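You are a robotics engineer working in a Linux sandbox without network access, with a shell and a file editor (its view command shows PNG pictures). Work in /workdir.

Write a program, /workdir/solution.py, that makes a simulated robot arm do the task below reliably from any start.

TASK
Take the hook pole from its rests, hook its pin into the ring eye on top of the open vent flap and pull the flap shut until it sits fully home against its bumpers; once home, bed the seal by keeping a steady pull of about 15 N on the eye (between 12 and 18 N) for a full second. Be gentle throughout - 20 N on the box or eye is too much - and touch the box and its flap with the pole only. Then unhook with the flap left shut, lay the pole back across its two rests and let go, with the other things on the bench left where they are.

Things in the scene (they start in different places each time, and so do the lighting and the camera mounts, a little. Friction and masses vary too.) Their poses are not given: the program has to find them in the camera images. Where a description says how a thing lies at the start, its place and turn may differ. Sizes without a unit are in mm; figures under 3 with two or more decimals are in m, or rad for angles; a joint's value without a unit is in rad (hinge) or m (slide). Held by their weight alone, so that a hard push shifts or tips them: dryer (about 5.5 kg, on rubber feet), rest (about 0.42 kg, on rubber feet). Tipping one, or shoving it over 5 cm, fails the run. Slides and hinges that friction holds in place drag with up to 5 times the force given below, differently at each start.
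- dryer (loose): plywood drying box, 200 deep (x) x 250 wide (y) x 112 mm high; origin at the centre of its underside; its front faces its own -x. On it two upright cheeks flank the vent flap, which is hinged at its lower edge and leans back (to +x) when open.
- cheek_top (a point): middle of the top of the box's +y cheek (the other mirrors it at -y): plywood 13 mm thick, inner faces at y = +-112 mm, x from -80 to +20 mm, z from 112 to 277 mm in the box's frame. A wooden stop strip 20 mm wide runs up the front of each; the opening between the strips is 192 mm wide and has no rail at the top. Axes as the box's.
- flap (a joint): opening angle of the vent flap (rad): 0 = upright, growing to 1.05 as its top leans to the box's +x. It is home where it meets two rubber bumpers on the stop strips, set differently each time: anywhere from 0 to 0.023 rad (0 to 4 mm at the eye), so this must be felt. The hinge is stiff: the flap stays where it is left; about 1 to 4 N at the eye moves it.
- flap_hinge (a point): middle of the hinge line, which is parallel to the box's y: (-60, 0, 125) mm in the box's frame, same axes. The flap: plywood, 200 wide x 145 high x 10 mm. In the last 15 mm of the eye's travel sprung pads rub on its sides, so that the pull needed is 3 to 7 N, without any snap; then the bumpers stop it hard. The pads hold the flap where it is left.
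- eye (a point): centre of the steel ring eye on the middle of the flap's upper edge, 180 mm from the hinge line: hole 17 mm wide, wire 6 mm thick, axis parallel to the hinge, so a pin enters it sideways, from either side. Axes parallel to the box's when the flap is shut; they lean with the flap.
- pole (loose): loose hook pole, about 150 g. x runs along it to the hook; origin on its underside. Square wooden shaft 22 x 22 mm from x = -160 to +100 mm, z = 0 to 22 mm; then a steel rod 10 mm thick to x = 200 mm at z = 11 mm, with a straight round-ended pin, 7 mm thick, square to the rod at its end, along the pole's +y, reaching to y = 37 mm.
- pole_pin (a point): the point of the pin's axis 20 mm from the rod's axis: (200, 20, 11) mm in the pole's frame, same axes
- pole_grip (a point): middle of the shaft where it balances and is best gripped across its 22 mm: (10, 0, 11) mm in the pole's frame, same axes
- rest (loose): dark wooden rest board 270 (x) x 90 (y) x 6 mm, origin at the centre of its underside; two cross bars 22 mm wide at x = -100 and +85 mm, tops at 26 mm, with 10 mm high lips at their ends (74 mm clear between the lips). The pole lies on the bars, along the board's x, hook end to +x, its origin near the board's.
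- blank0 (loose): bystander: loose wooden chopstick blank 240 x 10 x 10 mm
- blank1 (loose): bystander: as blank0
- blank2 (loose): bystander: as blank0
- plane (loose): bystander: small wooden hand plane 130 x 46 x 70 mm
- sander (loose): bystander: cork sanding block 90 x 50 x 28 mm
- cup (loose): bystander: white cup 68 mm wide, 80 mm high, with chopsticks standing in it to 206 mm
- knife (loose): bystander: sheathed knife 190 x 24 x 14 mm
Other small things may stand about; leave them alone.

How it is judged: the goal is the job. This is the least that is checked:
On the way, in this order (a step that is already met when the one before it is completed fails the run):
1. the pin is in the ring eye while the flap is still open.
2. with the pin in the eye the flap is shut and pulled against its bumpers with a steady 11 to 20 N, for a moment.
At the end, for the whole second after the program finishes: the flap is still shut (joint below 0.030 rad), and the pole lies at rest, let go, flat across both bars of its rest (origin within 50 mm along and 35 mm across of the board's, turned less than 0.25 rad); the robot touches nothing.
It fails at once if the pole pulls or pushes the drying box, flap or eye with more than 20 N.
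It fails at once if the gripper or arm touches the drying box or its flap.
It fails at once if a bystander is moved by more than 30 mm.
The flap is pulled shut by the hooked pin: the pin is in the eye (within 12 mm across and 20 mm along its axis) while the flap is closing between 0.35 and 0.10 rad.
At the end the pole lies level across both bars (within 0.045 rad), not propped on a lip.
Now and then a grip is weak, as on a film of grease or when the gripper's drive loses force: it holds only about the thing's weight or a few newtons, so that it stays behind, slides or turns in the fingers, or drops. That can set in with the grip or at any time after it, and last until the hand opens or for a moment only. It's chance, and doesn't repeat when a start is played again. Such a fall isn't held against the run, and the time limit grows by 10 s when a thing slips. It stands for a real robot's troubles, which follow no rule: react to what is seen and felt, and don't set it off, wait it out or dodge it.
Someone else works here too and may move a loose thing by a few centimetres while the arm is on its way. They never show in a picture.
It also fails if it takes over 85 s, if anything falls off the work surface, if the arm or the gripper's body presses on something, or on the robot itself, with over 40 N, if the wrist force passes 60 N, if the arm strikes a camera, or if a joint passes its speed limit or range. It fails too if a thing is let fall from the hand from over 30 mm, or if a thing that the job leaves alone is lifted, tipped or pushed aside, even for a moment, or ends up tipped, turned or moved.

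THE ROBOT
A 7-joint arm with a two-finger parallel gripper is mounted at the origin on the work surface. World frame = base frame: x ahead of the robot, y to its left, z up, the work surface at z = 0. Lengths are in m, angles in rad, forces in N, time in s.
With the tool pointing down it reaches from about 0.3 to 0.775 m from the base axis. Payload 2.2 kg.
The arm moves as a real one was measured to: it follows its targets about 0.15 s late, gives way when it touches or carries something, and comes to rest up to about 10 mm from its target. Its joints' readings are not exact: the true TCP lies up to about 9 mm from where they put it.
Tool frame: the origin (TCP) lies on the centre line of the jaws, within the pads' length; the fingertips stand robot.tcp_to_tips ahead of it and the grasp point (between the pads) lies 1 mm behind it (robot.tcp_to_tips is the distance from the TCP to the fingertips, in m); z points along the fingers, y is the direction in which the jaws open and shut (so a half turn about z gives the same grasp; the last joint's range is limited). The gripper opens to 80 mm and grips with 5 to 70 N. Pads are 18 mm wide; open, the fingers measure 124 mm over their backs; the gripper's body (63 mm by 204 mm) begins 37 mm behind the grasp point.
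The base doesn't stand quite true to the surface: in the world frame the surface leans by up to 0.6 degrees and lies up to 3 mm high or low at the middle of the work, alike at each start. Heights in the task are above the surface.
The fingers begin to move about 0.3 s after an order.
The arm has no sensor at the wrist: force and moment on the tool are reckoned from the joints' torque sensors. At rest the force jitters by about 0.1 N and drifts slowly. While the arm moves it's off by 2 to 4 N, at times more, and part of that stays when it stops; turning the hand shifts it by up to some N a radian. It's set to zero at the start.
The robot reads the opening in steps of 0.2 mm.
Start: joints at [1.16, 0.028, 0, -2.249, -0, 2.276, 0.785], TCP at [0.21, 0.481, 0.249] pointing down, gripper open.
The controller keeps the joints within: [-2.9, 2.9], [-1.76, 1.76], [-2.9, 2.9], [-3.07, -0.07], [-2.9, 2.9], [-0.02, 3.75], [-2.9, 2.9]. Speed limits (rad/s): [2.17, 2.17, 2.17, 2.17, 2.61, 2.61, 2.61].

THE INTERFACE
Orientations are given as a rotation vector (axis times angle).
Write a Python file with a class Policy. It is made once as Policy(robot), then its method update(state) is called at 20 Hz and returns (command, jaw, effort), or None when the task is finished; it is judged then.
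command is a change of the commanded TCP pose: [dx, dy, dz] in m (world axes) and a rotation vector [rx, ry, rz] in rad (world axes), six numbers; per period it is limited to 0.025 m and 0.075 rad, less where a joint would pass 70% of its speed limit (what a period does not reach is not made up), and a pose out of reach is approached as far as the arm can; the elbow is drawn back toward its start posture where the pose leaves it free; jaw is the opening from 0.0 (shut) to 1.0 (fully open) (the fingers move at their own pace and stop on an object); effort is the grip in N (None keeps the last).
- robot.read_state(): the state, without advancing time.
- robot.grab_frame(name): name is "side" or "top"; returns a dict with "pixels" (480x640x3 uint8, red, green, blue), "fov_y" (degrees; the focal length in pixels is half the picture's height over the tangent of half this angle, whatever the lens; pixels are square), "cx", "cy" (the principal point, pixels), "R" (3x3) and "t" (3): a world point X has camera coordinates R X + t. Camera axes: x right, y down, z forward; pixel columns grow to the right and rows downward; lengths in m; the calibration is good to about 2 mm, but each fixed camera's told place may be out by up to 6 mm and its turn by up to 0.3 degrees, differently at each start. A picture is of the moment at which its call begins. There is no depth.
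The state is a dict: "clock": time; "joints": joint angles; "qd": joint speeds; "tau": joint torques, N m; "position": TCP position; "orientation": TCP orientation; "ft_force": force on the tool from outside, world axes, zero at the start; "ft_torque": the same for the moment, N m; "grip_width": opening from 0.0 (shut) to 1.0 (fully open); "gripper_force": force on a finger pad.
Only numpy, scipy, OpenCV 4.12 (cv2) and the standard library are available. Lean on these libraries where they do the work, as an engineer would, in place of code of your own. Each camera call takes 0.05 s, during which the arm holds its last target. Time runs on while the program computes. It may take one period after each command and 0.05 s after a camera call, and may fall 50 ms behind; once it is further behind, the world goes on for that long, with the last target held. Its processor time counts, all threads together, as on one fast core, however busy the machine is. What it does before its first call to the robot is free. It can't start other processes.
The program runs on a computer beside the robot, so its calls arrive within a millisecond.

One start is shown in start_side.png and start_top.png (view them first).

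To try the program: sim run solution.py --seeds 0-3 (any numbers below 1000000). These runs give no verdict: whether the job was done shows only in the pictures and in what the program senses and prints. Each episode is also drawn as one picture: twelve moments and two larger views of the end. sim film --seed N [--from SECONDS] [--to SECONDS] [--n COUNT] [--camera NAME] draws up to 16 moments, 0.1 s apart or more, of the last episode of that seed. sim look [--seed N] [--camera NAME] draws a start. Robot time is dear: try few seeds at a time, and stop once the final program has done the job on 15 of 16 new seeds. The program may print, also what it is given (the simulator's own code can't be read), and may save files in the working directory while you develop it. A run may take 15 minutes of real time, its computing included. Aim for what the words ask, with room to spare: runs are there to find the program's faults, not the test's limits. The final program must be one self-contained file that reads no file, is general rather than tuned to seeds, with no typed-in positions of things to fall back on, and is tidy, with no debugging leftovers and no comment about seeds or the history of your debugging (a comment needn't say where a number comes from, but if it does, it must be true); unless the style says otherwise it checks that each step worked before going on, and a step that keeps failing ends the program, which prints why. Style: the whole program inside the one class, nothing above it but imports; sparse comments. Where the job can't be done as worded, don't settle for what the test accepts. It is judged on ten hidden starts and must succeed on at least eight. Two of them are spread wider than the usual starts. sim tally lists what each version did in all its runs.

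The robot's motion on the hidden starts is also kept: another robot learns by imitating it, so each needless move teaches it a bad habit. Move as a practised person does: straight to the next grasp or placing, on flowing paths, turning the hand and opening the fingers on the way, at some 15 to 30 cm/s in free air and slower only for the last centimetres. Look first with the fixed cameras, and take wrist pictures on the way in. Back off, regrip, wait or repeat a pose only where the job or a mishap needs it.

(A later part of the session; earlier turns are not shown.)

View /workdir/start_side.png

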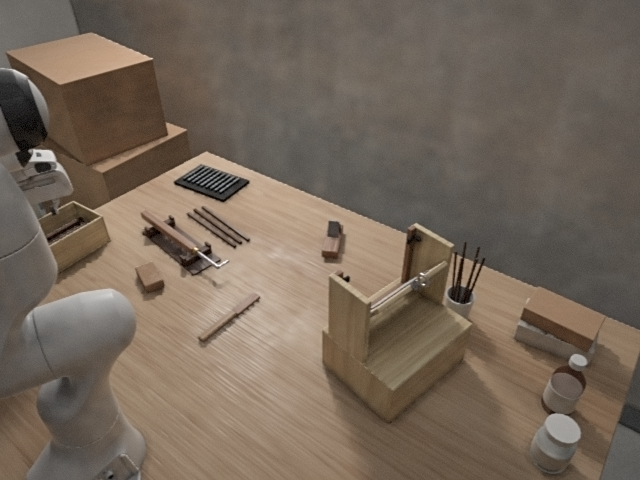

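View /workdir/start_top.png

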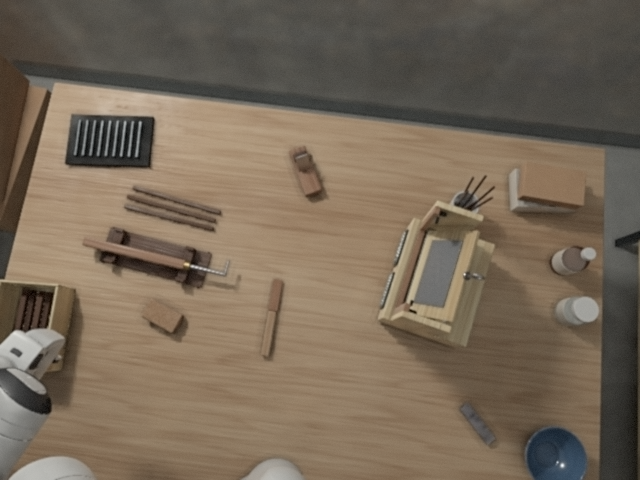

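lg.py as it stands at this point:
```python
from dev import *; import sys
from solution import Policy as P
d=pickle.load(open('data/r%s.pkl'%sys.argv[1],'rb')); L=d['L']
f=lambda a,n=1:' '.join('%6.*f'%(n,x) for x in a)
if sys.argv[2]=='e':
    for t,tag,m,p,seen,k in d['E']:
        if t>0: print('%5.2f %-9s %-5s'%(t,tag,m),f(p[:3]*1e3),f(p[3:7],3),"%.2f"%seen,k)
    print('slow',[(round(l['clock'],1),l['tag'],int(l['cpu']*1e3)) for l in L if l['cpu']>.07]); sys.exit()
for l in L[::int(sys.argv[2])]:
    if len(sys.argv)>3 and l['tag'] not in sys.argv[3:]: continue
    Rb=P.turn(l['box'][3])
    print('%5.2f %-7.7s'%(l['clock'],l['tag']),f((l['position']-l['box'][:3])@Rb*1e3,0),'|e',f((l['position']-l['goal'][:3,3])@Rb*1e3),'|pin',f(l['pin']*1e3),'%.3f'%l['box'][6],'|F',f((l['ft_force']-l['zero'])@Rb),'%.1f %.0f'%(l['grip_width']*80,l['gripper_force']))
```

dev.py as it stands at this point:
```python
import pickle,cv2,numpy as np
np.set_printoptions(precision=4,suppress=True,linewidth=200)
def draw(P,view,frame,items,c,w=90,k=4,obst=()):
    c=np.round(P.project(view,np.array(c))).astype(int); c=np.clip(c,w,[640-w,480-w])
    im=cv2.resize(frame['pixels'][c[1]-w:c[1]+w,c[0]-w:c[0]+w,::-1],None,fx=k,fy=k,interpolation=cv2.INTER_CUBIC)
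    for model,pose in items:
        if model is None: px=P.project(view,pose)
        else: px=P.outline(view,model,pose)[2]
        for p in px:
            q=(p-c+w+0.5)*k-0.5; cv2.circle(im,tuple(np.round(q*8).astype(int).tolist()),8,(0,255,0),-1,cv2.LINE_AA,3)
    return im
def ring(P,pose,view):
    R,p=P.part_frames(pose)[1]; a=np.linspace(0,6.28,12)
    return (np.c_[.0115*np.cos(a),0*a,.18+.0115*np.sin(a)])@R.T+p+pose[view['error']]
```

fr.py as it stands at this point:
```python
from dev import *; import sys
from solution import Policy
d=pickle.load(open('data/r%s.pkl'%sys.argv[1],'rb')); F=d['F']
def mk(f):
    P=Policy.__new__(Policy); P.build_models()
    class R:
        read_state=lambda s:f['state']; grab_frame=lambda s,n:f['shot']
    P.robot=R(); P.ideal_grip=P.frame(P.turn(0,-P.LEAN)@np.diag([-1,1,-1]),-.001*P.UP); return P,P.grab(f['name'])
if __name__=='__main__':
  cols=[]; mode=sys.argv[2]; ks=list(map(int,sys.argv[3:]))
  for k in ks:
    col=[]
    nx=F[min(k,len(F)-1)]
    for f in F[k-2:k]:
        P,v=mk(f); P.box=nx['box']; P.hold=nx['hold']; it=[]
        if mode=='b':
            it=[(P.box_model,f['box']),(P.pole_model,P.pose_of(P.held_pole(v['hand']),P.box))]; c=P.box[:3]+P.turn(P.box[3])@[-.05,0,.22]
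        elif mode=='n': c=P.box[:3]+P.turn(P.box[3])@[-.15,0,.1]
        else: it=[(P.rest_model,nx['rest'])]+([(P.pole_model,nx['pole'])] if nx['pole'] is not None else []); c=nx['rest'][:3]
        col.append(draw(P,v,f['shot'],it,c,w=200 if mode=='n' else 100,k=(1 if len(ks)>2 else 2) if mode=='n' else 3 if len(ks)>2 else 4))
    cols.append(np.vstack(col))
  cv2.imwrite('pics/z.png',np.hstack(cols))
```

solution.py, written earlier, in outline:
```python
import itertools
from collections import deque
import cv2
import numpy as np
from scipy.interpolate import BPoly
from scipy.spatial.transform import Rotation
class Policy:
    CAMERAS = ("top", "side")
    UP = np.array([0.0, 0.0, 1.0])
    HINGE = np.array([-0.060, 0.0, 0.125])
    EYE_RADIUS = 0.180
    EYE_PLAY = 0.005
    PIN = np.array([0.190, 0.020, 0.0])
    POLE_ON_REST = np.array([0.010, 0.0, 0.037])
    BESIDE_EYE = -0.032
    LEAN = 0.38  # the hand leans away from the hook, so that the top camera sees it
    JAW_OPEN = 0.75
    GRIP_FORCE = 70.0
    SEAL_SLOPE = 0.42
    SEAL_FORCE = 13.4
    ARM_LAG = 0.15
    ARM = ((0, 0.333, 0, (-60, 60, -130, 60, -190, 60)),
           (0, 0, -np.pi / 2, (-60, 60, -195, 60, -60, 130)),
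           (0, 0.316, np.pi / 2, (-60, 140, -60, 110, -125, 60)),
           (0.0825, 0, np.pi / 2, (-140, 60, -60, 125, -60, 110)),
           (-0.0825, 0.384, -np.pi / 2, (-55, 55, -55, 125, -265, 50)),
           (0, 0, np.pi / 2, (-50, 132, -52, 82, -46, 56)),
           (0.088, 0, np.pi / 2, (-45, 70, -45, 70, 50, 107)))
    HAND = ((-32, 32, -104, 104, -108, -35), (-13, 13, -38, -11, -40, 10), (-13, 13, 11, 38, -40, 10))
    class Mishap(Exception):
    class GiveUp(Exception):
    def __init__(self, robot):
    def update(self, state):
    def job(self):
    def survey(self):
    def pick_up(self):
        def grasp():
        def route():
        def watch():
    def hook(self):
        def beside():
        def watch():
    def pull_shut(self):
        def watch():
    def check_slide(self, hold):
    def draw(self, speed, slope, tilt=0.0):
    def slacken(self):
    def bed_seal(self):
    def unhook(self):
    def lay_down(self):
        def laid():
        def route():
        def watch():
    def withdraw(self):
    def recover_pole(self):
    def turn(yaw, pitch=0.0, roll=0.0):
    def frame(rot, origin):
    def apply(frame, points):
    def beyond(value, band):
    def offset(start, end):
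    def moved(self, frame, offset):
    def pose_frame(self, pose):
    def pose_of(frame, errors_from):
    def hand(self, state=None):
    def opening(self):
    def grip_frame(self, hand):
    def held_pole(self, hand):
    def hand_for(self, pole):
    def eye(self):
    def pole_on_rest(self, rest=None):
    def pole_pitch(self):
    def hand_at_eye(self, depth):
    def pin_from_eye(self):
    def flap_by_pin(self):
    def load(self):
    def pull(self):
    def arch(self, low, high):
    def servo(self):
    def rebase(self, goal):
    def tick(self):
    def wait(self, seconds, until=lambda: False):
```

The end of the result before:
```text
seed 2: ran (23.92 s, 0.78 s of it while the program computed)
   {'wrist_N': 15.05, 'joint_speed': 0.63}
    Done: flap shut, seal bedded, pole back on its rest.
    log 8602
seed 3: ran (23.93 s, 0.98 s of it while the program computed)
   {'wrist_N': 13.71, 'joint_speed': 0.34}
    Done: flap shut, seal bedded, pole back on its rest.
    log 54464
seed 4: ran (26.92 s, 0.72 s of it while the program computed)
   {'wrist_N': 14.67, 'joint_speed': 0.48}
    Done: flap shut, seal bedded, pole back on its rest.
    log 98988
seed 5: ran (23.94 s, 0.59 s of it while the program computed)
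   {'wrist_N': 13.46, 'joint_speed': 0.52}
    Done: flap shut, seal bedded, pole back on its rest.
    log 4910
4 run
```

```bash
cd /workdir; python3 lg.py 4910 4 | sed -n 28,110p; python3 lg.py 4910 e;  python3 lg.py 98988 4 pull_shut bed_seal; ls -t pics | head -4
```

```text
 6.49 hook      -154    -55    313 |e   -5.1   -3.1    6.5 |pin   -9.0  -37.6   13.3 0.595 |F   -1.1    0.7   -2.2 21.2 70
 6.69 hook      -146    -53    305 |e   -0.7   -1.5    2.2 |pin   -0.7  -35.6    6.0 0.595 |F   -0.1    0.8   -2.0 21.2 70
 6.94 hook      -144    -51    301 |e    0.4    0.1   -1.5 |pin    1.0  -33.6    1.8 0.595 |F   -0.2    0.7   -2.1 21.2 70
 7.19 hook      -144    -51    300 |e   -0.8    0.5   -2.9 |pin   -0.9  -33.2   -0.5 0.595 |F    0.1    0.5   -2.1 21.2 70
 7.39 hook      -145    -50    299 |e   -1.3   -4.5   -3.5 |pin   -1.2  -32.8   -1.0 0.595 |F    0.3   -0.1   -0.3 21.2 70
 7.59 hook      -144    -47    299 |e   -0.8   -9.6   -3.6 |pin   -0.6  -29.7   -1.2 0.595 |F    0.2   -0.8   -0.6 21.2 70
 7.79 hook      -144    -39    300 |e   -0.8   -8.8   -2.9 |pin   -0.5  -20.6   -0.4 0.595 |F    0.1   -1.4   -0.3 21.2 70
 7.99 hook      -144    -28    300 |e   -0.9   -5.6   -3.4 |pin   -0.5   -9.9   -0.8 0.595 |F   -0.3   -1.0   -0.6 21.2 70
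 8.19 hook      -144    -19    299 |e   -1.0   -0.0   -3.6 |pin   -0.5   -0.4   -0.8 0.595 |F   -1.0   -1.3    0.6 21.2 70
 8.39 pull_sh   -144    -14    299 |e    1.5    5.6   -5.5 |pin   -4.6    4.5    2.1 0.623 |F   -0.8   -0.8    0.3 21.2 70
 8.59 pull_sh   -146    -13    300 |e    5.9    8.8   -9.3 |pin   -5.0    6.3    1.4 0.612 |F   -0.4   -0.7   -0.2 21.2 70
 8.89 pull_sh   -152    -11    303 |e   15.5   16.9  -13.4 |pin   -5.7   10.1    0.2 0.574 |F    3.1   -0.8    0.3 21.2 70
 9.09 pull_sh   -161    -13    306 |e   18.1   19.4   -7.8 |pin   -6.6    9.2   -1.8 0.518 |F    6.2    1.0    0.8 21.2 70
 9.29 pull_sh   -175    -17    308 |e   15.7   18.5    2.2 |pin   -5.6    5.8   -0.4 0.428 |F    5.6    1.6    1.8 21.2 70
 9.59 pull_sh   -190    -25    299 |e   17.4   10.4    8.5 |pin   -4.8   -2.6    1.3 0.342 |F    6.4    0.9    1.2 21.2 70
 9.79 pull_sh   -206    -29    285 |e   11.6    5.3    4.9 |pin   -5.4   -5.7   -1.4 0.249 |F    3.1    1.6    0.4 21.2 70
10.04 pull_sh   -217    -28    270 |e    8.9    2.7    6.1 |pin   -5.1   -5.7   -0.6 0.172 |F    3.3    0.8   -1.1 21.2 70
10.29 pull_sh   -222    -27    258 |e   11.6    1.7    4.7 |pin   -5.0   -5.5    0.0 0.132 |F    4.0    0.9   -1.2 21.2 70
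10.49 pull_sh   -229    -25    246 |e    6.2    1.4    4.1 |pin   -5.0   -4.8   -1.0 0.074 |F    4.0   -0.5   -0.5 21.2 70
10.69 pull_sh   -227    -24    237 |e   12.3    1.7   -2.6 |pin   -5.0   -4.4   -0.7 0.065 |F    5.9   -0.8   -0.4 21.2 70
10.89 pull_sh   -231    -22    234 |e   11.4    2.2   -3.6 |pin   -5.0   -3.9   -0.7 0.033 |F    5.2   -1.7    0.1 21.2 70
11.09 pull_sh   -234    -21    233 |e   12.5    2.4   -2.5 |pin   -5.0   -3.1    0.3 0.014 |F    6.5   -1.8   -0.3 21.2 70
11.29 bed_sea   -234    -20    233 |e    8.6    3.1   -3.0 |pin   -5.4   -2.7    0.9 0.013 |F    8.4   -2.0    0.2 21.2 70
11.49 bed_sea   -233    -19    232 |e    4.5    2.9   -3.7 |pin   -4.7   -2.7    1.0 0.013 |F    3.7   -1.3   -1.7 21.2 70
11.69 bed_sea   -232    -19    232 |e    1.5    2.5   -3.9 |pin   -4.1   -2.8    1.2 0.013 |F    0.7   -0.5   -2.2 21.2 70
11.89 bed_sea   -232    -19    232 |e   -0.3    2.0   -3.8 |pin   -3.4   -2.9    1.5 0.013 |F   -1.3   -0.5   -3.1 21.2 70
12.09 bed_sea   -230    -19    231 |e   -0.9    1.9   -3.7 |pin   -2.4   -2.8    1.7 0.013 |F   -2.5   -0.3   -3.1 21.2 70
12.39 bed_sea   -230    -18    232 |e   -0.0    2.6   -3.5 |pin   -4.6   -2.8    1.8 0.013 |F   -2.7   -0.4   -3.1 21.2 70
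12.59 bed_sea   -230    -18    232 |e    3.0    2.5   -2.2 |pin   -4.6   -2.5    2.0 0.013 |F    0.3   -0.1    0.0 21.2 70
12.79 bed_sea   -231    -18    231 |e    5.7    2.4   -1.3 |pin   -6.2   -1.9    1.4 0.013 |F    2.3   -0.5    0.5 21.2 70
12.99 bed_sea   -231    -17    230 |e    9.3    2.9   -0.8 |pin   -6.9   -1.2    0.7 0.013 |F    4.9   -0.7    1.5 21.2 70
13.19 bed_sea   -232    -17    229 |e   12.3    3.4    0.3 |pin   -7.5   -0.5    0.6 0.013 |F    7.7   -1.1    2.3 21.2 70
13.39 bed_sea   -232    -17    228 |e   14.2    3.7    1.1 |pin   -7.8   -0.1    0.5 0.013 |F    9.9   -1.2    2.9 21.2 70
13.59 bed_sea   -232    -16    228 |e   15.4    3.9    1.8 |pin   -8.0    0.2    0.3 0.013 |F   10.8   -1.4    3.3 21.2 70
13.79 bed_sea   -232    -16    227 |e   16.3    4.0    2.3 |pin   -8.1    0.3    0.2 0.013 |F   11.7   -1.4    3.3 21.2 70
13.99 bed_sea   -231    -16    227 |e   17.0    4.0    2.6 |pin   -8.1    0.4    0.1 0.013 |F   12.0   -1.3    4.1 21.2 70
14.19 bed_sea   -231    -16    226 |e   17.5    4.0    2.8 |pin   -8.1    0.4   -0.0 0.013 |F   12.5   -1.3    4.2 21.2 70
14.39 bed_sea   -231    -16    226 |e   17.8    4.1    3.2 |pin   -8.2    0.4   -0.1 0.013 |F   12.7   -1.1    4.2 21.2 70
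14.59 bed_sea   -231    -16    226 |e   18.1    4.1    3.4 |pin   -8.2    0.3   -0.1 0.013 |F   12.7   -1.2    4.3 21.2 70
14.79 bed_sea   -231    -16    225 |e   18.3    4.1    3.6 |pin   -8.2    0.3   -0.2 0.013 |F   13.1   -1.3    4.6 21.2 70
14.99 bed_sea   -231    -16    225 |e   18.5    4.1    3.6 |pin   -8.2    0.2   -0.2 0.013 |F   13.1   -1.2    4.9 21.2 70
15.19 bed_sea   -231    -16    225 |e   18.6    4.2    3.7 |pin   -8.2    0.1   -0.2 0.013 |F   13.2   -1.3    5.0 21.2 70
15.39 bed_sea   -231    -16    225 |e   18.7    4.2    3.8 |pin   -8.2    0.1   -0.1 0.013 |F   13.3   -1.0    4.8 21.2 70
15.59 bed_sea   -231    -16    225 |e   18.7    4.2    4.0 |pin   -8.2   -0.0   -0.1 0.013 |F   13.3   -0.9    4.8 21.2 70
15.79 bed_sea   -231    -16    225 |e   18.7    4.2    4.1 |pin   -8.2   -0.1   -0.1 0.013 |F   13.2   -0.9    4.8 21.2 70
15.99 lay_dow   -231    -16    225 |e   12.7    4.2    1.5 |pin   -5.9   -0.1   -0.1 0.000 |F   12.7   -1.0    4.6 21.2 70
16.19 lay_dow   -230    -16    225 |e    7.0    4.4   -1.0 |pin   -5.0   -0.4   -0.2 0.000 |F    7.5   -1.2    2.2 21.2 70
16.39 lay_dow   -229    -15    224 |e    3.2    5.2   -2.7 |pin   -4.1    0.1   -1.0 0.000 |F    4.1   -1.1    0.7 21.2 70
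16.59 lay_dow   -229    -14    224 |e    0.5    6.5   -4.0 |pin   -3.4    1.3   -1.4 0.000 |F    1.8   -0.3    0.3 21.2 70
16.79 lay_dow   -228    -13    224 |e   -1.1    7.5   -4.9 |pin   -2.7    2.7   -1.8 0.000 |F    0.4   -0.2    0.6 21.2 70
16.99 lay_dow   -227    -13    225 |e   -1.1    8.2   -5.2 |pin   -1.6    3.4   -1.7 0.000 |F    0.1   -0.4    0.5 21.2 70
17.19 lay_dow   -226    -12    225 |e    0.3    6.8    0.0 |pin   -0.6    3.5   -1.4 0.000 |F    0.3   -0.6    0.6 21.2 70
17.39 lay_dow   -227    -15    223 |e   -0.4   16.0   -1.7 |pin   -1.3    1.5   -3.0 0.000 |F    0.3   -0.0    0.5 21.2 70
17.59 lay_dow   -227    -27    222 |e   -0.7   16.3   -2.8 |pin   -1.7   -7.9   -4.6 0.000 |F    0.5    0.2   -0.5 21.2 70
17.79 lay_dow   -227    -41    224 |e   -0.9    8.1   -1.2 |pin   -1.5  -22.3   -4.0 0.000 |F    0.3    0.1   -0.5 21.2 70
17.99 lay_dow   -227    -53    225 |e    0.6   -0.8    0.0 |pin   -0.8  -33.8   -3.4 0.000 |F   -0.3    1.0   -0.9 21.2 70
18.19 lay_dow   -227    -57    226 |e   17.8   -4.1    1.2 |pin   -0.9  -38.2   -2.8 0.000 |F    1.4    0.2   -0.3 21.2 70
18.39 lay_dow   -244    -59    225 |e   38.3   -0.3    2.5 |pin  -17.4  -37.7   -3.9 0.000 |F    1.3   -0.3    0.1 21.2 70
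18.59 lay_dow   -284    -65    225 |e   45.2    5.5   12.6 |pin  -56.7  -37.7   -8.8 0.000 |F    0.3    0.4    1.0 21.2 70
18.89 lay_dow   -337    -79    216 |e   42.8    9.0   50.6 |pin -106.0  -37.3  -28.3 0.000 |F    1.8    0.7    2.8 21.2 70
19.09 lay_dow   -375    -91    179 |e   17.0    1.3   59.7 |pin -144.9  -23.8  -90.8 0.000 |F    1.0   -1.4    2.9 21.2 70
19.39 lay_dow   -391   -102    113 |e    2.5   -7.2   42.3 |pin -173.1   -6.7 -191.1 0.009 |F    2.3   -0.1    4.2 21.2 70
19.59 lay_dow   -391   -107     72 |e    0.5  -11.4   13.3 |pin -176.5   -7.3 -240.8 0.009 |F    3.0   -1.0    2.2 21.2 70
19.79 lay_dow   -391   -106     57 |e    0.1  -10.7    4.3 |pin -177.6   -5.3 -257.7 0.009 |F    2.7   -0.5    3.6 21.2 70
19.99 lay_dow   -391   -102     56 |e    0.5   -6.5    6.7 |pin -176.9   -1.4 -258.8 0.009 |F    3.3   -1.1    3.7 21.2 70
20.19 lay_dow   -391   -100     51 |e    0.7   -3.8    7.2 |pin -176.8    1.4 -263.0 0.009 |F    2.8   -1.3    3.9 21.2 70
20.39 lay_dow   -391    -98     44 |e    0.5   -1.7    5.0 |pin -177.3    4.0 -269.9 0.009 |F    3.3   -1.7    3.4 21.2 70
20.59 lay_dow   -391    -96     38 |e    0.3   -0.2    3.8 |pin -177.8    6.2 -275.8 0.009 |F    3.2   -0.9    3.3 21.2 70
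20.79 lay_dow   -392    -95     37 |e   -0.2    1.0   -0.0 |pin    0.0    0.0    0.0 0.009 |F    3.8   -2.5    9.3 21.2 70
20.99 lay_dow   -392    -94     37 |e   -0.3    1.5    0.1 |pin    0.0    0.0    0.0 0.009 |F    3.8   -1.8    4.9 21.2 70
21.19 lay_dow   -391    -94     37 |e    0.1    2.1    0.5 |pin    0.0    0.0    0.0 0.009 |F    4.0   -1.3    5.1 32.1 0
21.39 withdra   -391    -93     38 |e    0.1    2.5  -11.6 |pin    0.0    0.0    0.0 0.009 |F    3.8   -1.0    5.2 51.8 0
21.59 withdra   -394    -90     42 |e   -2.4    5.6  -36.3 |pin    0.0    0.0    0.0 0.009 |F    4.0   -1.3    3.5 59.8 0
21.79 withdra   -398    -82     68 |e   -6.9   14.1  -37.1 |pin    0.0    0.0    0.0 0.009 |F    2.6   -0.9    3.6 60.0 0
21.99 withdra   -398    -81    101 |e   -6.5   14.6  -17.6 |pin    0.0    0.0    0.0 0.009 |F    2.9   -1.3    4.4 60.0 0
22.19 withdra   -396    -86    116 |e   -4.5    9.9   -8.7 |pin    0.0    0.0    0.0 0.009 |F    2.8   -1.5    3.9 60.0 0
22.39 withdra   -394    -89    121 |e   -2.8    6.9   -5.7 |pin    0.0    0.0    0.0 0.009 |F    2.7   -1.0    3.9 60.0 0
 1.74 pick_up   rest   506.3  182.4    0.6  5.056  0.000  0.000  0.000 0.63 4
 1.79 pick_up   pole   507.8  169.3   37.5  5.110  0.000  0.000  0.000 0.73 4
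 2.34 pick_up   rest   506.3  182.4    0.5  5.057  0.000  0.000  0.000 0.63 6
 2.39 pick_up   pole   507.9  169.5   37.3  5.109  0.000  0.000  0.000 0.74 6
 5.09 hook      box    558.6 -231.9   -0.8  4.600  0.005  0.001  0.593 0.63 8
 5.14 hook      pole    -3.6   -0.4    1.6 -0.001 -0.002 -0.000  0.000 0.65 8
 5.74 hook      box    558.7 -231.9   -0.8  4.600  0.005  0.001  0.593 0.63 10
 5.79 hook      pole    -1.2   -1.0    1.1  0.005  0.003  0.000  0.000 0.69 10
 7.04 hook      box    558.4 -232.0   -0.8  4.599  0.005  0.001  0.591 0.59 12
 7.09 hook      pole    -2.4   -1.6    0.6  0.006  0.006  0.001  0.000 0.70 12
 8.84 pull_shut pole    -3.8   -1.4    0.2  0.003  0.004  0.002  0.000 0.67 14
 8.89 pull_shut flap   558.7 -231.9   -0.8  4.600  0.005  0.001  0.573 0.61 14
 9.49 pull_shut pole    -1.7   -2.4    1.3  0.009 -0.002  0.001  0.000 0.70 16
 9.54 pull_shut flap   558.7 -231.9   -0.8  4.600  0.005  0.001  0.383 0.53 16
10.14 pull_shut pole    -8.2   -2.0    1.7  0.004  0.003  0.002  0.000 0.70 18
10.19 pull_shut flap   558.7 -231.9   -0.8  4.600  0.005  0.001  0.159 0.57 18
12.29 bed_seal  pole    -5.5   -0.5    2.1 -0.003  0.009 -0.001  0.000 0.73 20
18.79 lay_down  rest   504.2  183.2    1.2  5.062  0.000  0.000  0.000 0.70 22
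18.84 lay_down  pole    -3.8   -1.0    2.8  0.001  0.009  0.000  0.000 0.70 22
19.29 lay_down  rest   503.1  182.5    1.6  5.061  0.000  0.000  0.000 0.69 24
19.34 lay_down  pole    -5.3    1.1   -3.8 -0.000  0.016 -0.001  0.000 0.70 24
19.39 lay_down  flap   558.7 -231.9   -0.8  4.600  0.005  0.001  0.009 0.73 24
22.59 withdraw  rest   506.3  182.7    0.9  5.058  0.000  0.000  0.000 0.66 26
22.64 withdraw  pole   507.6  169.6   37.7  5.071  0.000  0.000  0.000 0.73 26
slow [(0.0, 'pick_up', 640)]
 8.53 pull_sh   -114     -8    306 |e   -0.4    6.2   -6.3 |pin   -4.9    4.7    2.2 0.802 |F   -1.4   -1.7   -0.3 21.2 70
 8.72 pull_sh   -116     -7    307 |e    2.8    8.6  -10.3 |pin   -5.7    5.7    1.3 0.788 |F    0.5   -1.1   -0.7 21.2 70
 9.03 pull_sh   -119     -8    312 |e   13.3   11.4  -15.2 |pin   -5.2    5.8    1.7 0.756 |F    4.6   -0.1   -2.0 21.2 70
 9.22 pull_sh   -132    -13    321 |e   13.5    8.4   -2.1 |pin   -5.9    3.6    0.4 0.666 |F    3.8    0.2    1.2 21.2 70
 9.43 pull_sh   -145    -18    320 |e   13.0    3.7    2.9 |pin   -5.7   -0.6    0.4 0.591 |F    4.3   -0.9    1.3 21.2 70
 9.72 pull_sh   -160    -16    311 |e   15.2    4.9   -4.5 |pin   -5.5   -0.6    0.3 0.517 |F    5.0    0.2    0.2 21.2 70
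 9.93 pull_sh   -176    -18    310 |e   11.4    3.4    3.4 |pin   -4.8   -1.4    1.5 0.421 |F    2.5   -0.3    1.3 21.2 70
10.12 pull_sh   -188    -18    300 |e   10.2    2.8    3.9 |pin   -4.8   -1.7    1.4 0.352 |F    2.9   -0.8    1.1 21.2 70
10.43 pull_sh   -201    -18    288 |e   11.9    3.5    5.4 |pin   -4.5   -1.8    2.5 0.272 |F    3.8   -1.2    2.1 21.2 70
10.62 pull_sh   -214    -19    276 |e    6.9    1.7    3.6 |pin   -4.7   -2.6    2.2 0.190 |F    1.1   -1.2    1.8 21.2 70
10.82 pull_sh   -222    -19    264 |e    2.1    2.1    4.6 |pin   -4.7   -2.4    3.5 0.126 |F    1.1   -1.8    1.5 21.2 70
11.03 pull_sh   -225    -18    252 |e    2.3    2.9   -1.6 |pin   -4.8   -2.2    4.1 0.089 |F    1.8   -1.9    2.2 21.2 70
11.22 pull_sh   -225    -16    245 |e    6.3    4.8   -5.2 |pin   -4.7   -2.1    7.7 0.071 |F    4.7   -2.1    2.3 21.2 70
11.43 pull_sh   -230    -15    243 |e    4.9    5.5   -5.4 |pin   -4.9   -2.4    8.8 0.038 |F    2.6   -2.2    1.9 21.2 70
11.62 pull_sh   -234    -14    242 |e    5.2    5.7   -7.1 |pin   -5.2   -2.8    9.9 0.013 |F    4.6   -1.6    1.1 21.2 70
11.82 pull_sh   -235    -12    243 |e    8.2    7.6   -5.2 |pin   -5.3   -2.4   12.8 0.005 |F    6.7   -1.7    0.9 21.2 70
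12.03 bed_sea   -235    -11    243 |e    1.8    8.8   -6.1 |pin   -6.3   -2.1   14.5 0.005 |F    7.7   -2.0    0.6 21.2 70
12.22 bed_sea   -234    -10    243 |e   -2.3    9.4   -6.9 |pin   -5.8   -1.8   14.9 0.005 |F    4.2   -2.1   -0.7 21.2 70
12.43 bed_sea   -233    -10    242 |e   -4.7    9.4   -7.8 |pin   -5.2   -1.7   15.3 0.005 |F    1.2   -1.9   -1.1 21.2 70
12.62 bed_sea   -232    -10    242 |e   -5.7    9.1   -9.1 |pin   -4.4   -1.5   15.6 0.005 |F   -0.4   -1.7   -1.1 21.2 70
12.82 bed_sea   -231    -10    241 |e   -6.2    9.5   -9.9 |pin   -3.8   -1.0   15.8 0.005 |F   -1.2   -1.5   -1.2 21.2 70
13.12 bed_sea   -231    -10    242 |e   -5.9    9.5   -9.3 |pin   -4.1   -2.0   10.0 0.005 |F   -1.7   -1.5   -1.3 21.2 70
13.32 bed_sea   -231    -10    242 |e   -2.8    9.4   -8.1 |pin   -4.0   -2.0    9.9 0.005 |F   -0.0    0.0    0.3 21.2 70
13.53 bed_sea   -231    -11    242 |e    0.7    8.8   -6.2 |pin   -4.5   -2.2    9.9 0.005 |F    1.9    0.4    0.8 21.2 70
13.72 bed_sea   -232    -11    242 |e    4.0    7.9   -4.5 |pin   -5.2   -2.6    9.6 0.005 |F    3.3    0.8    1.3 21.2 70
13.93 bed_sea   -233    -12    242 |e    7.3    6.9   -2.8 |pin   -5.7   -2.9    9.2 0.005 |F    4.9    1.1    1.7 21.2 70
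14.12 bed_sea   -233    -10    241 |e    9.5    8.3   -2.1 |pin   -6.5   -1.7    8.3 0.005 |F    8.9   -0.6    3.5 21.2 70
14.32 bed_sea   -234     -9    240 |e   11.0    9.4   -1.9 |pin   -6.9   -1.7    8.4 0.005 |F   11.0   -0.6    3.9 21.2 70
14.53 bed_sea   -234     -9    240 |e   11.6   10.1   -1.5 |pin   -7.3   -1.8    8.9 0.005 |F   12.0   -0.5    4.3 21.2 70
14.72 bed_sea   -234     -8    240 |e   11.9   10.5   -1.4 |pin   -7.6   -1.8    8.9 0.005 |F   12.5   -0.4    4.6 21.2 70
14.93 bed_sea   -234     -8    240 |e   11.7   10.5   -1.3 |pin   -8.2   -1.9    8.8 0.005 |F   12.6   -0.2    4.7 21.2 70
15.12 bed_sea   -235     -8    240 |e   11.5   10.5   -1.1 |pin   -8.7   -1.9    8.7 0.005 |F   12.9    0.1    4.7 21.2 70
15.32 bed_sea   -235     -8    239 |e   11.5   10.5   -1.0 |pin   -8.9   -1.9    8.5 0.005 |F   12.9    0.1    4.7 21.2 70
15.53 bed_sea   -235     -8    239 |e   11.5   10.6   -1.0 |pin   -9.1   -1.9    8.4 0.005 |F   12.9    0.1    5.0 21.2 70
15.72 bed_sea   -235     -8    239 |e   11.6   10.6   -1.0 |pin   -9.3   -1.9    8.4 0.005 |F   13.0    0.1    5.1 21.2 70
15.93 bed_sea   -236     -8    239 |e   11.6   10.6   -1.0 |pin   -9.6   -1.9    8.3 0.005 |F   13.0    0.1    5.2 21.2 70
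16.12 bed_sea   -236     -8    239 |e   11.5   10.6   -0.9 |pin   -9.8   -1.9    8.3 0.005 |F   12.9   -0.0    5.0 21.2 70
16.32 bed_sea   -236     -8    239 |e   10.6   10.6   -1.3 |pin  -10.0   -1.9    8.2 0.005 |F   13.1   -0.1    5.0 21.2 70
16.52 bed_sea   -236     -8    239 |e   10.0   10.8   -1.4 |pin   -9.8   -1.8    8.4 0.005 |F   13.1   -0.3    5.0 21.2 70
16.73 bed_sea   -236     -8    239 |e    9.6   11.0   -1.5 |pin   -9.4   -1.8    8.5 0.005 |F   13.0   -0.3    4.8 21.2 70
16.93 bed_sea   -235     -7    239 |e    9.0   11.2   -1.5 |pin   -9.2   -1.7    8.6 0.005 |F   13.1   -0.6    4.7 21.2 70
17.12 bed_sea   -235     -7    239 |e    8.4   11.4   -1.4 |pin   -8.9   -1.6    8.7 0.005 |F   13.0   -0.8    4.6 21.2 70
17.32 bed_sea   -235     -7    239 |e    7.8   11.6   -1.5 |pin   -8.6   -1.6    8.8 0.005 |F   13.0   -0.8    4.7 21.2 70
17.52 bed_sea   -234     -7    239 |e    7.9   11.8   -2.0 |pin   -7.8   -1.6    8.6 0.005 |F   12.7   -0.7    4.7 21.2 70
17.73 bed_sea   -233     -7    238 |e    8.0   11.8   -2.5 |pin   -7.4   -1.6    8.5 0.005 |F   12.3   -0.7    4.7 21.2 70
17.93 bed_sea   -233     -7    238 |e    7.9   11.7   -2.7 |pin   -7.4   -1.7    8.5 0.005 |F   12.0   -0.5    4.8 21.2 70
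18.12 bed_sea   -233     -7    238 |e    7.8   11.7   -2.8 |pin   -7.3   -1.7    8.5 0.005 |F   11.8   -0.3    4.6 21.2 70
18.32 bed_sea   -233     -7    238 |e    7.7   11.7   -2.9 |pin   -7.3   -1.7    8.5 0.005 |F   11.8   -0.4    4.7 21.2 70
18.52 bed_sea   -233     -7    238 |e    7.6   11.7   -2.9 |pin   -7.3   -1.7    8.5 0.005 |F   11.9   -0.3    4.5 21.2 70
18.73 bed_sea   -233     -7    238 |e    7.5   11.7   -3.0 |pin   -7.3   -1.7    8.5 0.005 |F   11.7   -0.2    4.5 21.2 70
film_26_5.png
film_26_4.png
film_26_3.png
film_26_2.png
```

```bash
cd /workdir; python3 lg.py 98988 e; python3 lg.py 98988 4 lay_down | head -12; for r in 8602 54464; do python3 lg.py $r 5 pull_shut bed_seal; done; cat > fz.py <<'E'
from dev import *; import sys
from solution import Policy
sys.argv=['',sys.argv[1]]+sys.argv[1:]; runs=sys.argv[2:]
from fr import mk
rows=[]
for r in runs:
    d=pickle.load(open('data/r%s.pkl'%r,'rb')); F=d['F']; row=[]
    k=[i for i,f in enumerate(F) if f['tag']=='bed_seal'][0]
    for f in F[k:k+2]:
        P,v=mk(f); P.box=F[k+2]['box']; P.hold=F[k+2]['hold']; P.box[6]=F[k]['box'][6]
        c=ring(P,P.box,v); it=[(P.box_model,P.box),(P.pole_model,P.pose_of(P.held_pole(v['hand']),P.box)),(None,c)]
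        row+= [draw(P,v,f['shot'],i,c.mean(0)+[0,.02,0],w=30,k=8) for i in ([],it)]
    rows.append(np.hstack(row))
cv2.imwrite('pics/z.png',np.vstack(rows))
E
python3 fz.py 98988 4910 8602
```

View /workdir/pics/z.png

```text
 1.73 pick_up   rest   465.3  368.1    0.8  4.744  0.000  0.000  0.000 0.62 4
 1.77 pick_up   pole   467.3  341.4   37.8  4.780  0.001  0.000  0.000 0.73 4
 2.17 pick_up   rest   465.2  367.8    0.8  4.744  0.000  0.000  0.000 0.64 6
 2.23 pick_up   pole   467.3  341.2   37.8  4.782  0.001  0.000  0.000 0.74 6
 4.83 hook      box    547.6 -123.9   -1.3  4.186  0.002 -0.001  0.776 0.66 8
 4.88 hook      pole    -6.1   -6.4   -2.5  0.002 -0.005  0.001  0.000 0.72 8
 5.58 hook      box    547.7 -124.2   -1.3  4.187  0.002 -0.001  0.774 0.65 10
 5.62 hook      pole    -3.2   -5.7   -2.3 -0.002 -0.009  0.002  0.000 0.78 10
 7.03 hook      box    547.7 -124.0   -1.3  4.187  0.002 -0.001  0.773 0.62 12
 7.08 hook      pole    -3.6   -6.6    1.6 -0.004 -0.011  0.002  0.000 0.69 12
 8.97 pull_shut pole    -3.5   -7.2    5.0 -0.002 -0.013  0.002  0.000 0.68 14
 9.03 pull_shut flap   547.7 -124.0   -1.3  4.186  0.002 -0.001  0.775 0.64 14
 9.62 pull_shut pole    -3.4   -7.3    5.3  0.001 -0.012  0.002  0.000 0.64 16
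 9.68 pull_shut flap   547.7 -124.0   -1.3  4.186  0.002 -0.001  0.555 0.56 16
10.32 pull_shut pole    -4.5   -6.9   -0.4  0.005 -0.012  0.002  0.000 0.70 18
10.38 pull_shut flap   547.7 -124.0   -1.3  4.186  0.002 -0.001  0.307 0.59 18
13.03 bed_seal  pole    -6.8   -7.5   -3.2 -0.006 -0.009 -0.000  0.000 0.62 20
21.62 lay_down  rest   463.6  365.1    1.5  4.747  0.000  0.000  0.000 0.69 22
21.68 lay_down  pole   -10.8   -6.5   -2.4  0.004 -0.006  0.000  0.000 0.72 22
22.27 lay_down  rest   464.7  367.5    0.9  4.745  0.000  0.000  0.000 0.66 24
22.32 lay_down  pole    -6.1   -6.4   -2.7  0.005 -0.009  0.000  0.000 0.67 24
22.38 lay_down  flap   547.7 -124.0   -1.3  4.186  0.002 -0.001  0.006 0.66 24
25.57 withdraw  rest   465.0  367.3    0.7  4.747  0.000  0.000  0.000 0.65 26
25.62 withdraw  pole   465.5  357.6   37.9  4.748  0.000  0.000  0.000 0.73 26
slow [(0.0, 'pick_up', 773)]
18.93 lay_dow   -233     -7    238 |e    5.6   11.6   -3.8 |pin   -6.4   -1.7    8.5 0.000 |F   11.7   -0.4    4.6 21.2 70
19.12 lay_dow   -232     -7    238 |e   -0.8   11.6   -7.3 |pin   -6.0   -1.8    8.4 0.000 |F    8.7   -0.4    3.4 21.2 70
19.32 lay_dow   -232     -8    238 |e   -4.4   10.3   -9.5 |pin   -5.1   -2.2    8.2 0.000 |F    4.1    0.0    1.3 21.2 70
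19.52 lay_dow   -231     -8    239 |e   -6.9   10.0   -9.4 |pin   -4.2   -1.6    8.3 0.000 |F    1.3    0.3    0.8 21.2 70
19.73 lay_dow   -230     -9    240 |e   -7.0    9.9   -8.9 |pin   -2.7   -0.9    8.3 0.000 |F   -0.5    0.3    0.7 21.2 70
19.93 lay_dow   -230     -9    240 |e    0.1    6.5    0.1 |pin   -2.1   -0.9    8.2 0.000 |F   -1.1    0.2    0.8 21.2 70
20.12 lay_dow   -230    -14    240 |e   -0.3   13.8   -0.5 |pin   -2.7   -4.1    7.9 0.000 |F    0.6    1.2    0.4 21.2 70
20.32 lay_dow   -230    -25    241 |e   -0.7   12.5    0.5 |pin   -3.6  -12.9    9.5 0.000 |F    2.2    2.3    0.5 21.2 70
20.52 lay_dow   -231    -39    242 |e   -0.8    4.4    1.4 |pin   -4.0  -25.9   11.0 0.000 |F   -1.5    0.9    1.6 21.2 70
20.73 lay_dow   -232    -49    243 |e    1.8   -4.4    2.4 |pin   -5.1  -35.6   11.9 0.000 |F   -1.2    0.3    2.1 21.2 70
20.93 lay_dow   -231    -50    242 |e   22.8    3.6    1.6 |pin   -4.0  -37.2   10.5 0.000 |F   -0.2    1.0    2.3 21.2 70
21.12 lay_dow   -247    -61    242 |e   34.5   24.9    3.8 |pin  -19.0  -46.1    8.4 0.000 |F    1.2   -0.1    2.6 21.2 70
 8.64 pull_sh   -112    -21    309 |e   -0.4    0.1   -3.1 |pin   -3.9   -0.8    3.2 0.805 |F    1.0    0.8   -0.3 21.4 70
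 8.89 pull_sh   -113    -18    309 |e    2.7    4.3   -7.2 |pin   -4.2    3.0    2.8 0.800 |F    0.9    1.1   -0.8 21.4 70
 9.24 pull_sh   -117    -15    314 |e   12.9   10.1  -14.6 |pin   -3.9    6.6    3.1 0.763 |F    5.2    0.4   -2.3 21.4 70
 9.49 pull_sh   -125    -16    319 |e   18.1   13.3  -10.0 |pin   -4.1    7.3    2.9 0.705 |F    8.4   -0.2   -2.1 21.4 70
 9.79 pull_sh   -148    -22    321 |e   14.0   10.3    2.3 |pin   -5.4    4.1    0.7 0.574 |F    6.9    1.8   -0.3 21.4 70
10.09 pull_sh   -163    -26    313 |e   16.4    6.4   -0.9 |pin   -5.1    0.2    0.9 0.494 |F    7.1    2.6   -1.9 21.4 70
10.34 pull_sh   -179    -27    307 |e   15.1    5.7    4.9 |pin   -4.7   -1.0    1.6 0.401 |F    6.5    2.3   -1.1 21.4 70
10.69 pull_sh   -195    -26    291 |e   19.3    6.5    2.8 |pin   -4.7   -1.3    1.7 0.313 |F    7.1    3.0   -0.1 21.4 70
10.94 pull_sh   -213    -27    280 |e   12.2    4.7    6.9 |pin   -4.9   -2.4    1.0 0.199 |F    6.6    2.5   -0.9 21.4 70
11.29 pull_sh   -224    -26    260 |e    9.2    5.4    6.6 |pin   -5.0   -2.4   -0.1 0.119 |F    5.2    1.8    1.3 21.4 70
11.54 pull_sh   -228    -26    246 |e    8.9    4.7    2.5 |pin   -5.0   -2.6    1.1 0.073 |F   10.2    1.9    0.8 21.4 70
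11.79 pull_sh   -230    -25    237 |e   11.0    5.6   -2.0 |pin   -5.0   -2.4    0.5 0.045 |F    8.4    2.5    1.5 21.4 70
12.04 bed_sea   -232    -24    235 |e    5.0    6.5   -4.5 |pin   -5.9   -2.0    1.7 0.029 |F   10.5    2.3    1.5 21.4 70
12.29 bed_sea   -231    -23    235 |e   -1.1    7.1   -4.9 |pin   -5.2   -1.9    2.4 0.029 |F    4.5    1.4   -1.1 21.4 70
12.54 bed_sea   -230    -23    235 |e   -4.1    7.9   -5.0 |pin   -3.7   -1.9    3.1 0.029 |F    1.7    1.6   -1.3 21.4 70
12.89 bed_sea   -228    -22    235 |e   -2.6    8.2   -5.1 |pin   -7.0   -5.2   -0.2 0.029 |F    1.0    1.4   -1.1 21.4 70
13.14 bed_sea   -228    -22    235 |e    1.4    6.3   -3.2 |pin   -7.1   -5.2    0.2 0.029 |F    0.5    0.0   -0.1 21.4 70
13.39 bed_sea   -229    -23    235 |e    5.4    3.4   -1.1 |pin   -8.3   -5.2    0.3 0.029 |F    2.2   -0.0    0.2 21.4 70
13.64 bed_sea   -230    -22    233 |e    9.3    2.3   -0.4 |pin   -9.6   -4.0   -0.9 0.029 |F    4.6   -0.8    0.9 21.4 70
13.89 bed_sea   -230    -20    232 |e   12.6    3.9    0.2 |pin  -10.2   -2.5   -2.2 0.029 |F    8.5   -1.2    2.3 21.4 70
14.14 bed_sea   -231    -19    231 |e   14.7    4.8    0.7 |pin  -10.4   -2.1   -2.8 0.029 |F   10.4   -1.3    3.4 21.4 70
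14.39 bed_sea   -231    -18    230 |e   15.9    5.2    1.2 |pin  -10.5   -2.0   -2.9 0.029 |F   11.6   -1.2    3.8 21.4 70
14.64 bed_sea   -230    -18    229 |e   16.8    5.4    1.4 |pin  -10.6   -1.9   -3.0 0.029 |F   12.0   -1.2    4.1 21.4 70
14.89 bed_sea   -230    -18    229 |e   17.3    5.5    1.7 |pin  -10.8   -1.8   -2.9 0.029 |F   12.6   -1.3    4.2 21.4 70
15.14 bed_sea   -230    -18    229 |e   17.8    5.6    1.9 |pin  -10.8   -1.8   -2.9 0.029 |F   12.6   -1.5    4.4 21.4 70
15.39 bed_sea   -230    -18    228 |e   18.1    5.7    2.1 |pin  -10.9   -1.7   -2.8 0.029 |F   12.8   -1.5    4.5 21.4 70
15.64 bed_sea   -230    -18    228 |e   18.6    5.7    2.1 |pin  -11.0   -1.7   -2.7 0.029 |F   12.9   -1.7    4.8 21.4 70
15.89 bed_sea   -230    -18    228 |e   18.8    5.8    2.2 |pin  -11.1   -1.6   -2.6 0.029 |F   12.9   -1.9    4.7 21.4 70
16.14 bed_sea   -230    -18    228 |e   19.1    5.8    2.2 |pin  -11.3   -1.6   -2.5 0.029 |F   12.9   -1.9    4.8 21.4 70
16.39 bed_sea   -231    -18    228 |e   19.1    5.8    2.3 |pin  -11.6   -1.5   -2.4 0.029 |F   13.0   -1.9    4.7 21.4 70
16.64 bed_sea   -231    -18    228 |e   19.2    5.8    2.5 |pin  -11.9   -1.6   -2.4 0.029 |F   12.9   -1.8    4.7 21.4 70
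 9.31 pull_sh   -139    -14    299 |e    1.2    3.5   -3.4 |pin   -3.4    1.8    3.9 0.627 |F   -1.0   -1.1    0.6 21.2 70
 9.56 pull_sh   -142    -12    300 |e    6.1    6.9   -7.6 |pin   -3.9    4.4    3.1 0.613 |F   -0.0   -0.6    0.1 21.2 70
 9.91 pull_sh   -148    -10    304 |e   17.9   14.0  -11.2 |pin   -4.5    8.2    2.2 0.570 |F    5.0   -0.9    0.3 21.2 70
10.16 pull_sh   -169    -14    309 |e   12.5   14.5    2.1 |pin   -5.7    6.7   -0.5 0.450 |F    3.4    1.6    2.5 21.2 70
10.51 pull_sh   -187    -22    298 |e   13.6    7.4    7.5 |pin   -5.3   -0.6   -0.1 0.344 |F    3.3   -0.3    1.6 21.2 70
10.76 pull_sh   -203    -24    284 |e    9.8    4.6    6.0 |pin   -5.2   -2.9   -0.2 0.244 |F    2.5    0.6    0.6 21.2 70
11.11 pull_sh   -217    -22    265 |e    5.2    5.6    7.9 |pin   -5.0   -2.4    0.7 0.144 |F    2.2    0.3    0.7 21.2 70
11.36 pull_sh   -223    -23    252 |e    4.7    4.6    3.3 |pin   -5.0   -2.9    0.8 0.092 |F    2.2   -0.2    0.0 21.2 70
11.61 pull_sh   -224    -22    241 |e    7.3    5.2   -0.7 |pin   -4.9   -2.7    3.4 0.061 |F    6.2   -0.2    0.6 21.2 70
11.86 pull_sh   -228    -20    237 |e    8.7    6.4   -3.8 |pin   -5.0   -2.2    3.3 0.031 |F    5.4   -1.0   -0.2 21.2 70
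12.11 bed_sea   -231    -20    237 |e    2.8    6.8   -3.3 |pin   -6.1   -1.9    4.7 0.013 |F    6.3   -0.8   -0.1 21.2 70
12.36 bed_sea   -230    -19    236 |e   -1.2    7.2   -4.1 |pin   -5.4   -1.8    5.0 0.013 |F    2.0   -0.4   -1.4 21.2 70
12.61 bed_sea   -229    -19    237 |e   -3.6    7.6   -4.0 |pin   -4.3   -1.8    6.2 0.013 |F   -0.4   -0.4   -1.9 21.2 70
12.96 bed_sea   -227    -18    238 |e   -1.6    8.3   -3.3 |pin   -3.1   -1.9    5.5 0.013 |F   -0.6   -0.7   -1.5 21.2 70
13.21 bed_sea   -227    -18    238 |e    1.5    8.4   -1.6 |pin   -3.2   -1.9    6.3 0.013 |F    0.1   -0.0   -0.1 21.2 70
13.46 bed_sea   -229    -19    237 |e    4.3    7.6   -0.3 |pin   -5.6   -1.9    5.7 0.013 |F    2.3    0.2    0.0 21.2 70
13.71 bed_sea   -229    -20    235 |e    8.8    7.1    0.2 |pin   -6.4   -1.9    4.4 0.013 |F    4.7    0.8    1.0 21.2 70
13.96 bed_sea   -230    -19    234 |e   12.6    7.5    1.4 |pin   -7.1   -1.3    4.2 0.013 |F    7.8    0.1    2.8 21.2 70
14.21 bed_sea   -230    -18    233 |e   15.1    8.1    1.8 |pin   -7.5   -0.9    4.1 0.013 |F   10.0   -0.4    3.8 21.2 70
14.46 bed_sea   -230    -18    233 |e   16.4    8.6    2.2 |pin   -7.8   -0.8    4.1 0.013 |F   11.7   -0.3    4.2 21.2 70
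14.71 bed_sea   -230    -18    233 |e   17.1    8.8    2.6 |pin   -7.9   -0.8    4.1 0.013 |F   12.3   -0.6    4.4 21.2 70
14.96 bed_sea   -230    -18    232 |e   17.5    8.9    2.9 |pin   -8.0   -0.9    4.1 0.013 |F   12.7   -0.5    4.6 21.2 70
15.21 bed_sea   -230    -18    232 |e   17.6    9.0    3.1 |pin   -8.0   -1.0    4.2 0.013 |F   13.1   -0.4    4.8 21.2 70
15.46 bed_sea   -230    -18    232 |e   17.7    9.0    3.2 |pin   -8.0   -1.1    4.2 0.013 |F   13.2   -0.1    4.7 21.2 70
15.71 bed_sea   -230    -18    232 |e   17.8    9.0    3.4 |pin   -8.1   -1.2    4.2 0.013 |F   13.2    0.4    4.8 21.2 70
15.96 bed_sea   -230    -18    231 |e   17.9    9.0    3.5 |pin   -8.1   -1.3    4.3 0.013 |F   13.3    0.6    5.0 21.2 70
Traceback (most recent call last):
  File "/workdir/fz.py", line 11, in <module>
    c=ring(P,P.box,v); it=[(P.box_model,P.box),(P.pole_model,P.pose_of(P.held_pole(v['hand']),P.box)),(None,c)]
  File "/workdir/dev.py", line 13, in ring
    R,p=P.part_frames(pose)[1]; a=np.linspace(0,6.28,12)
    ^^^
ValueError: too many values to unpack (expected 2)
```

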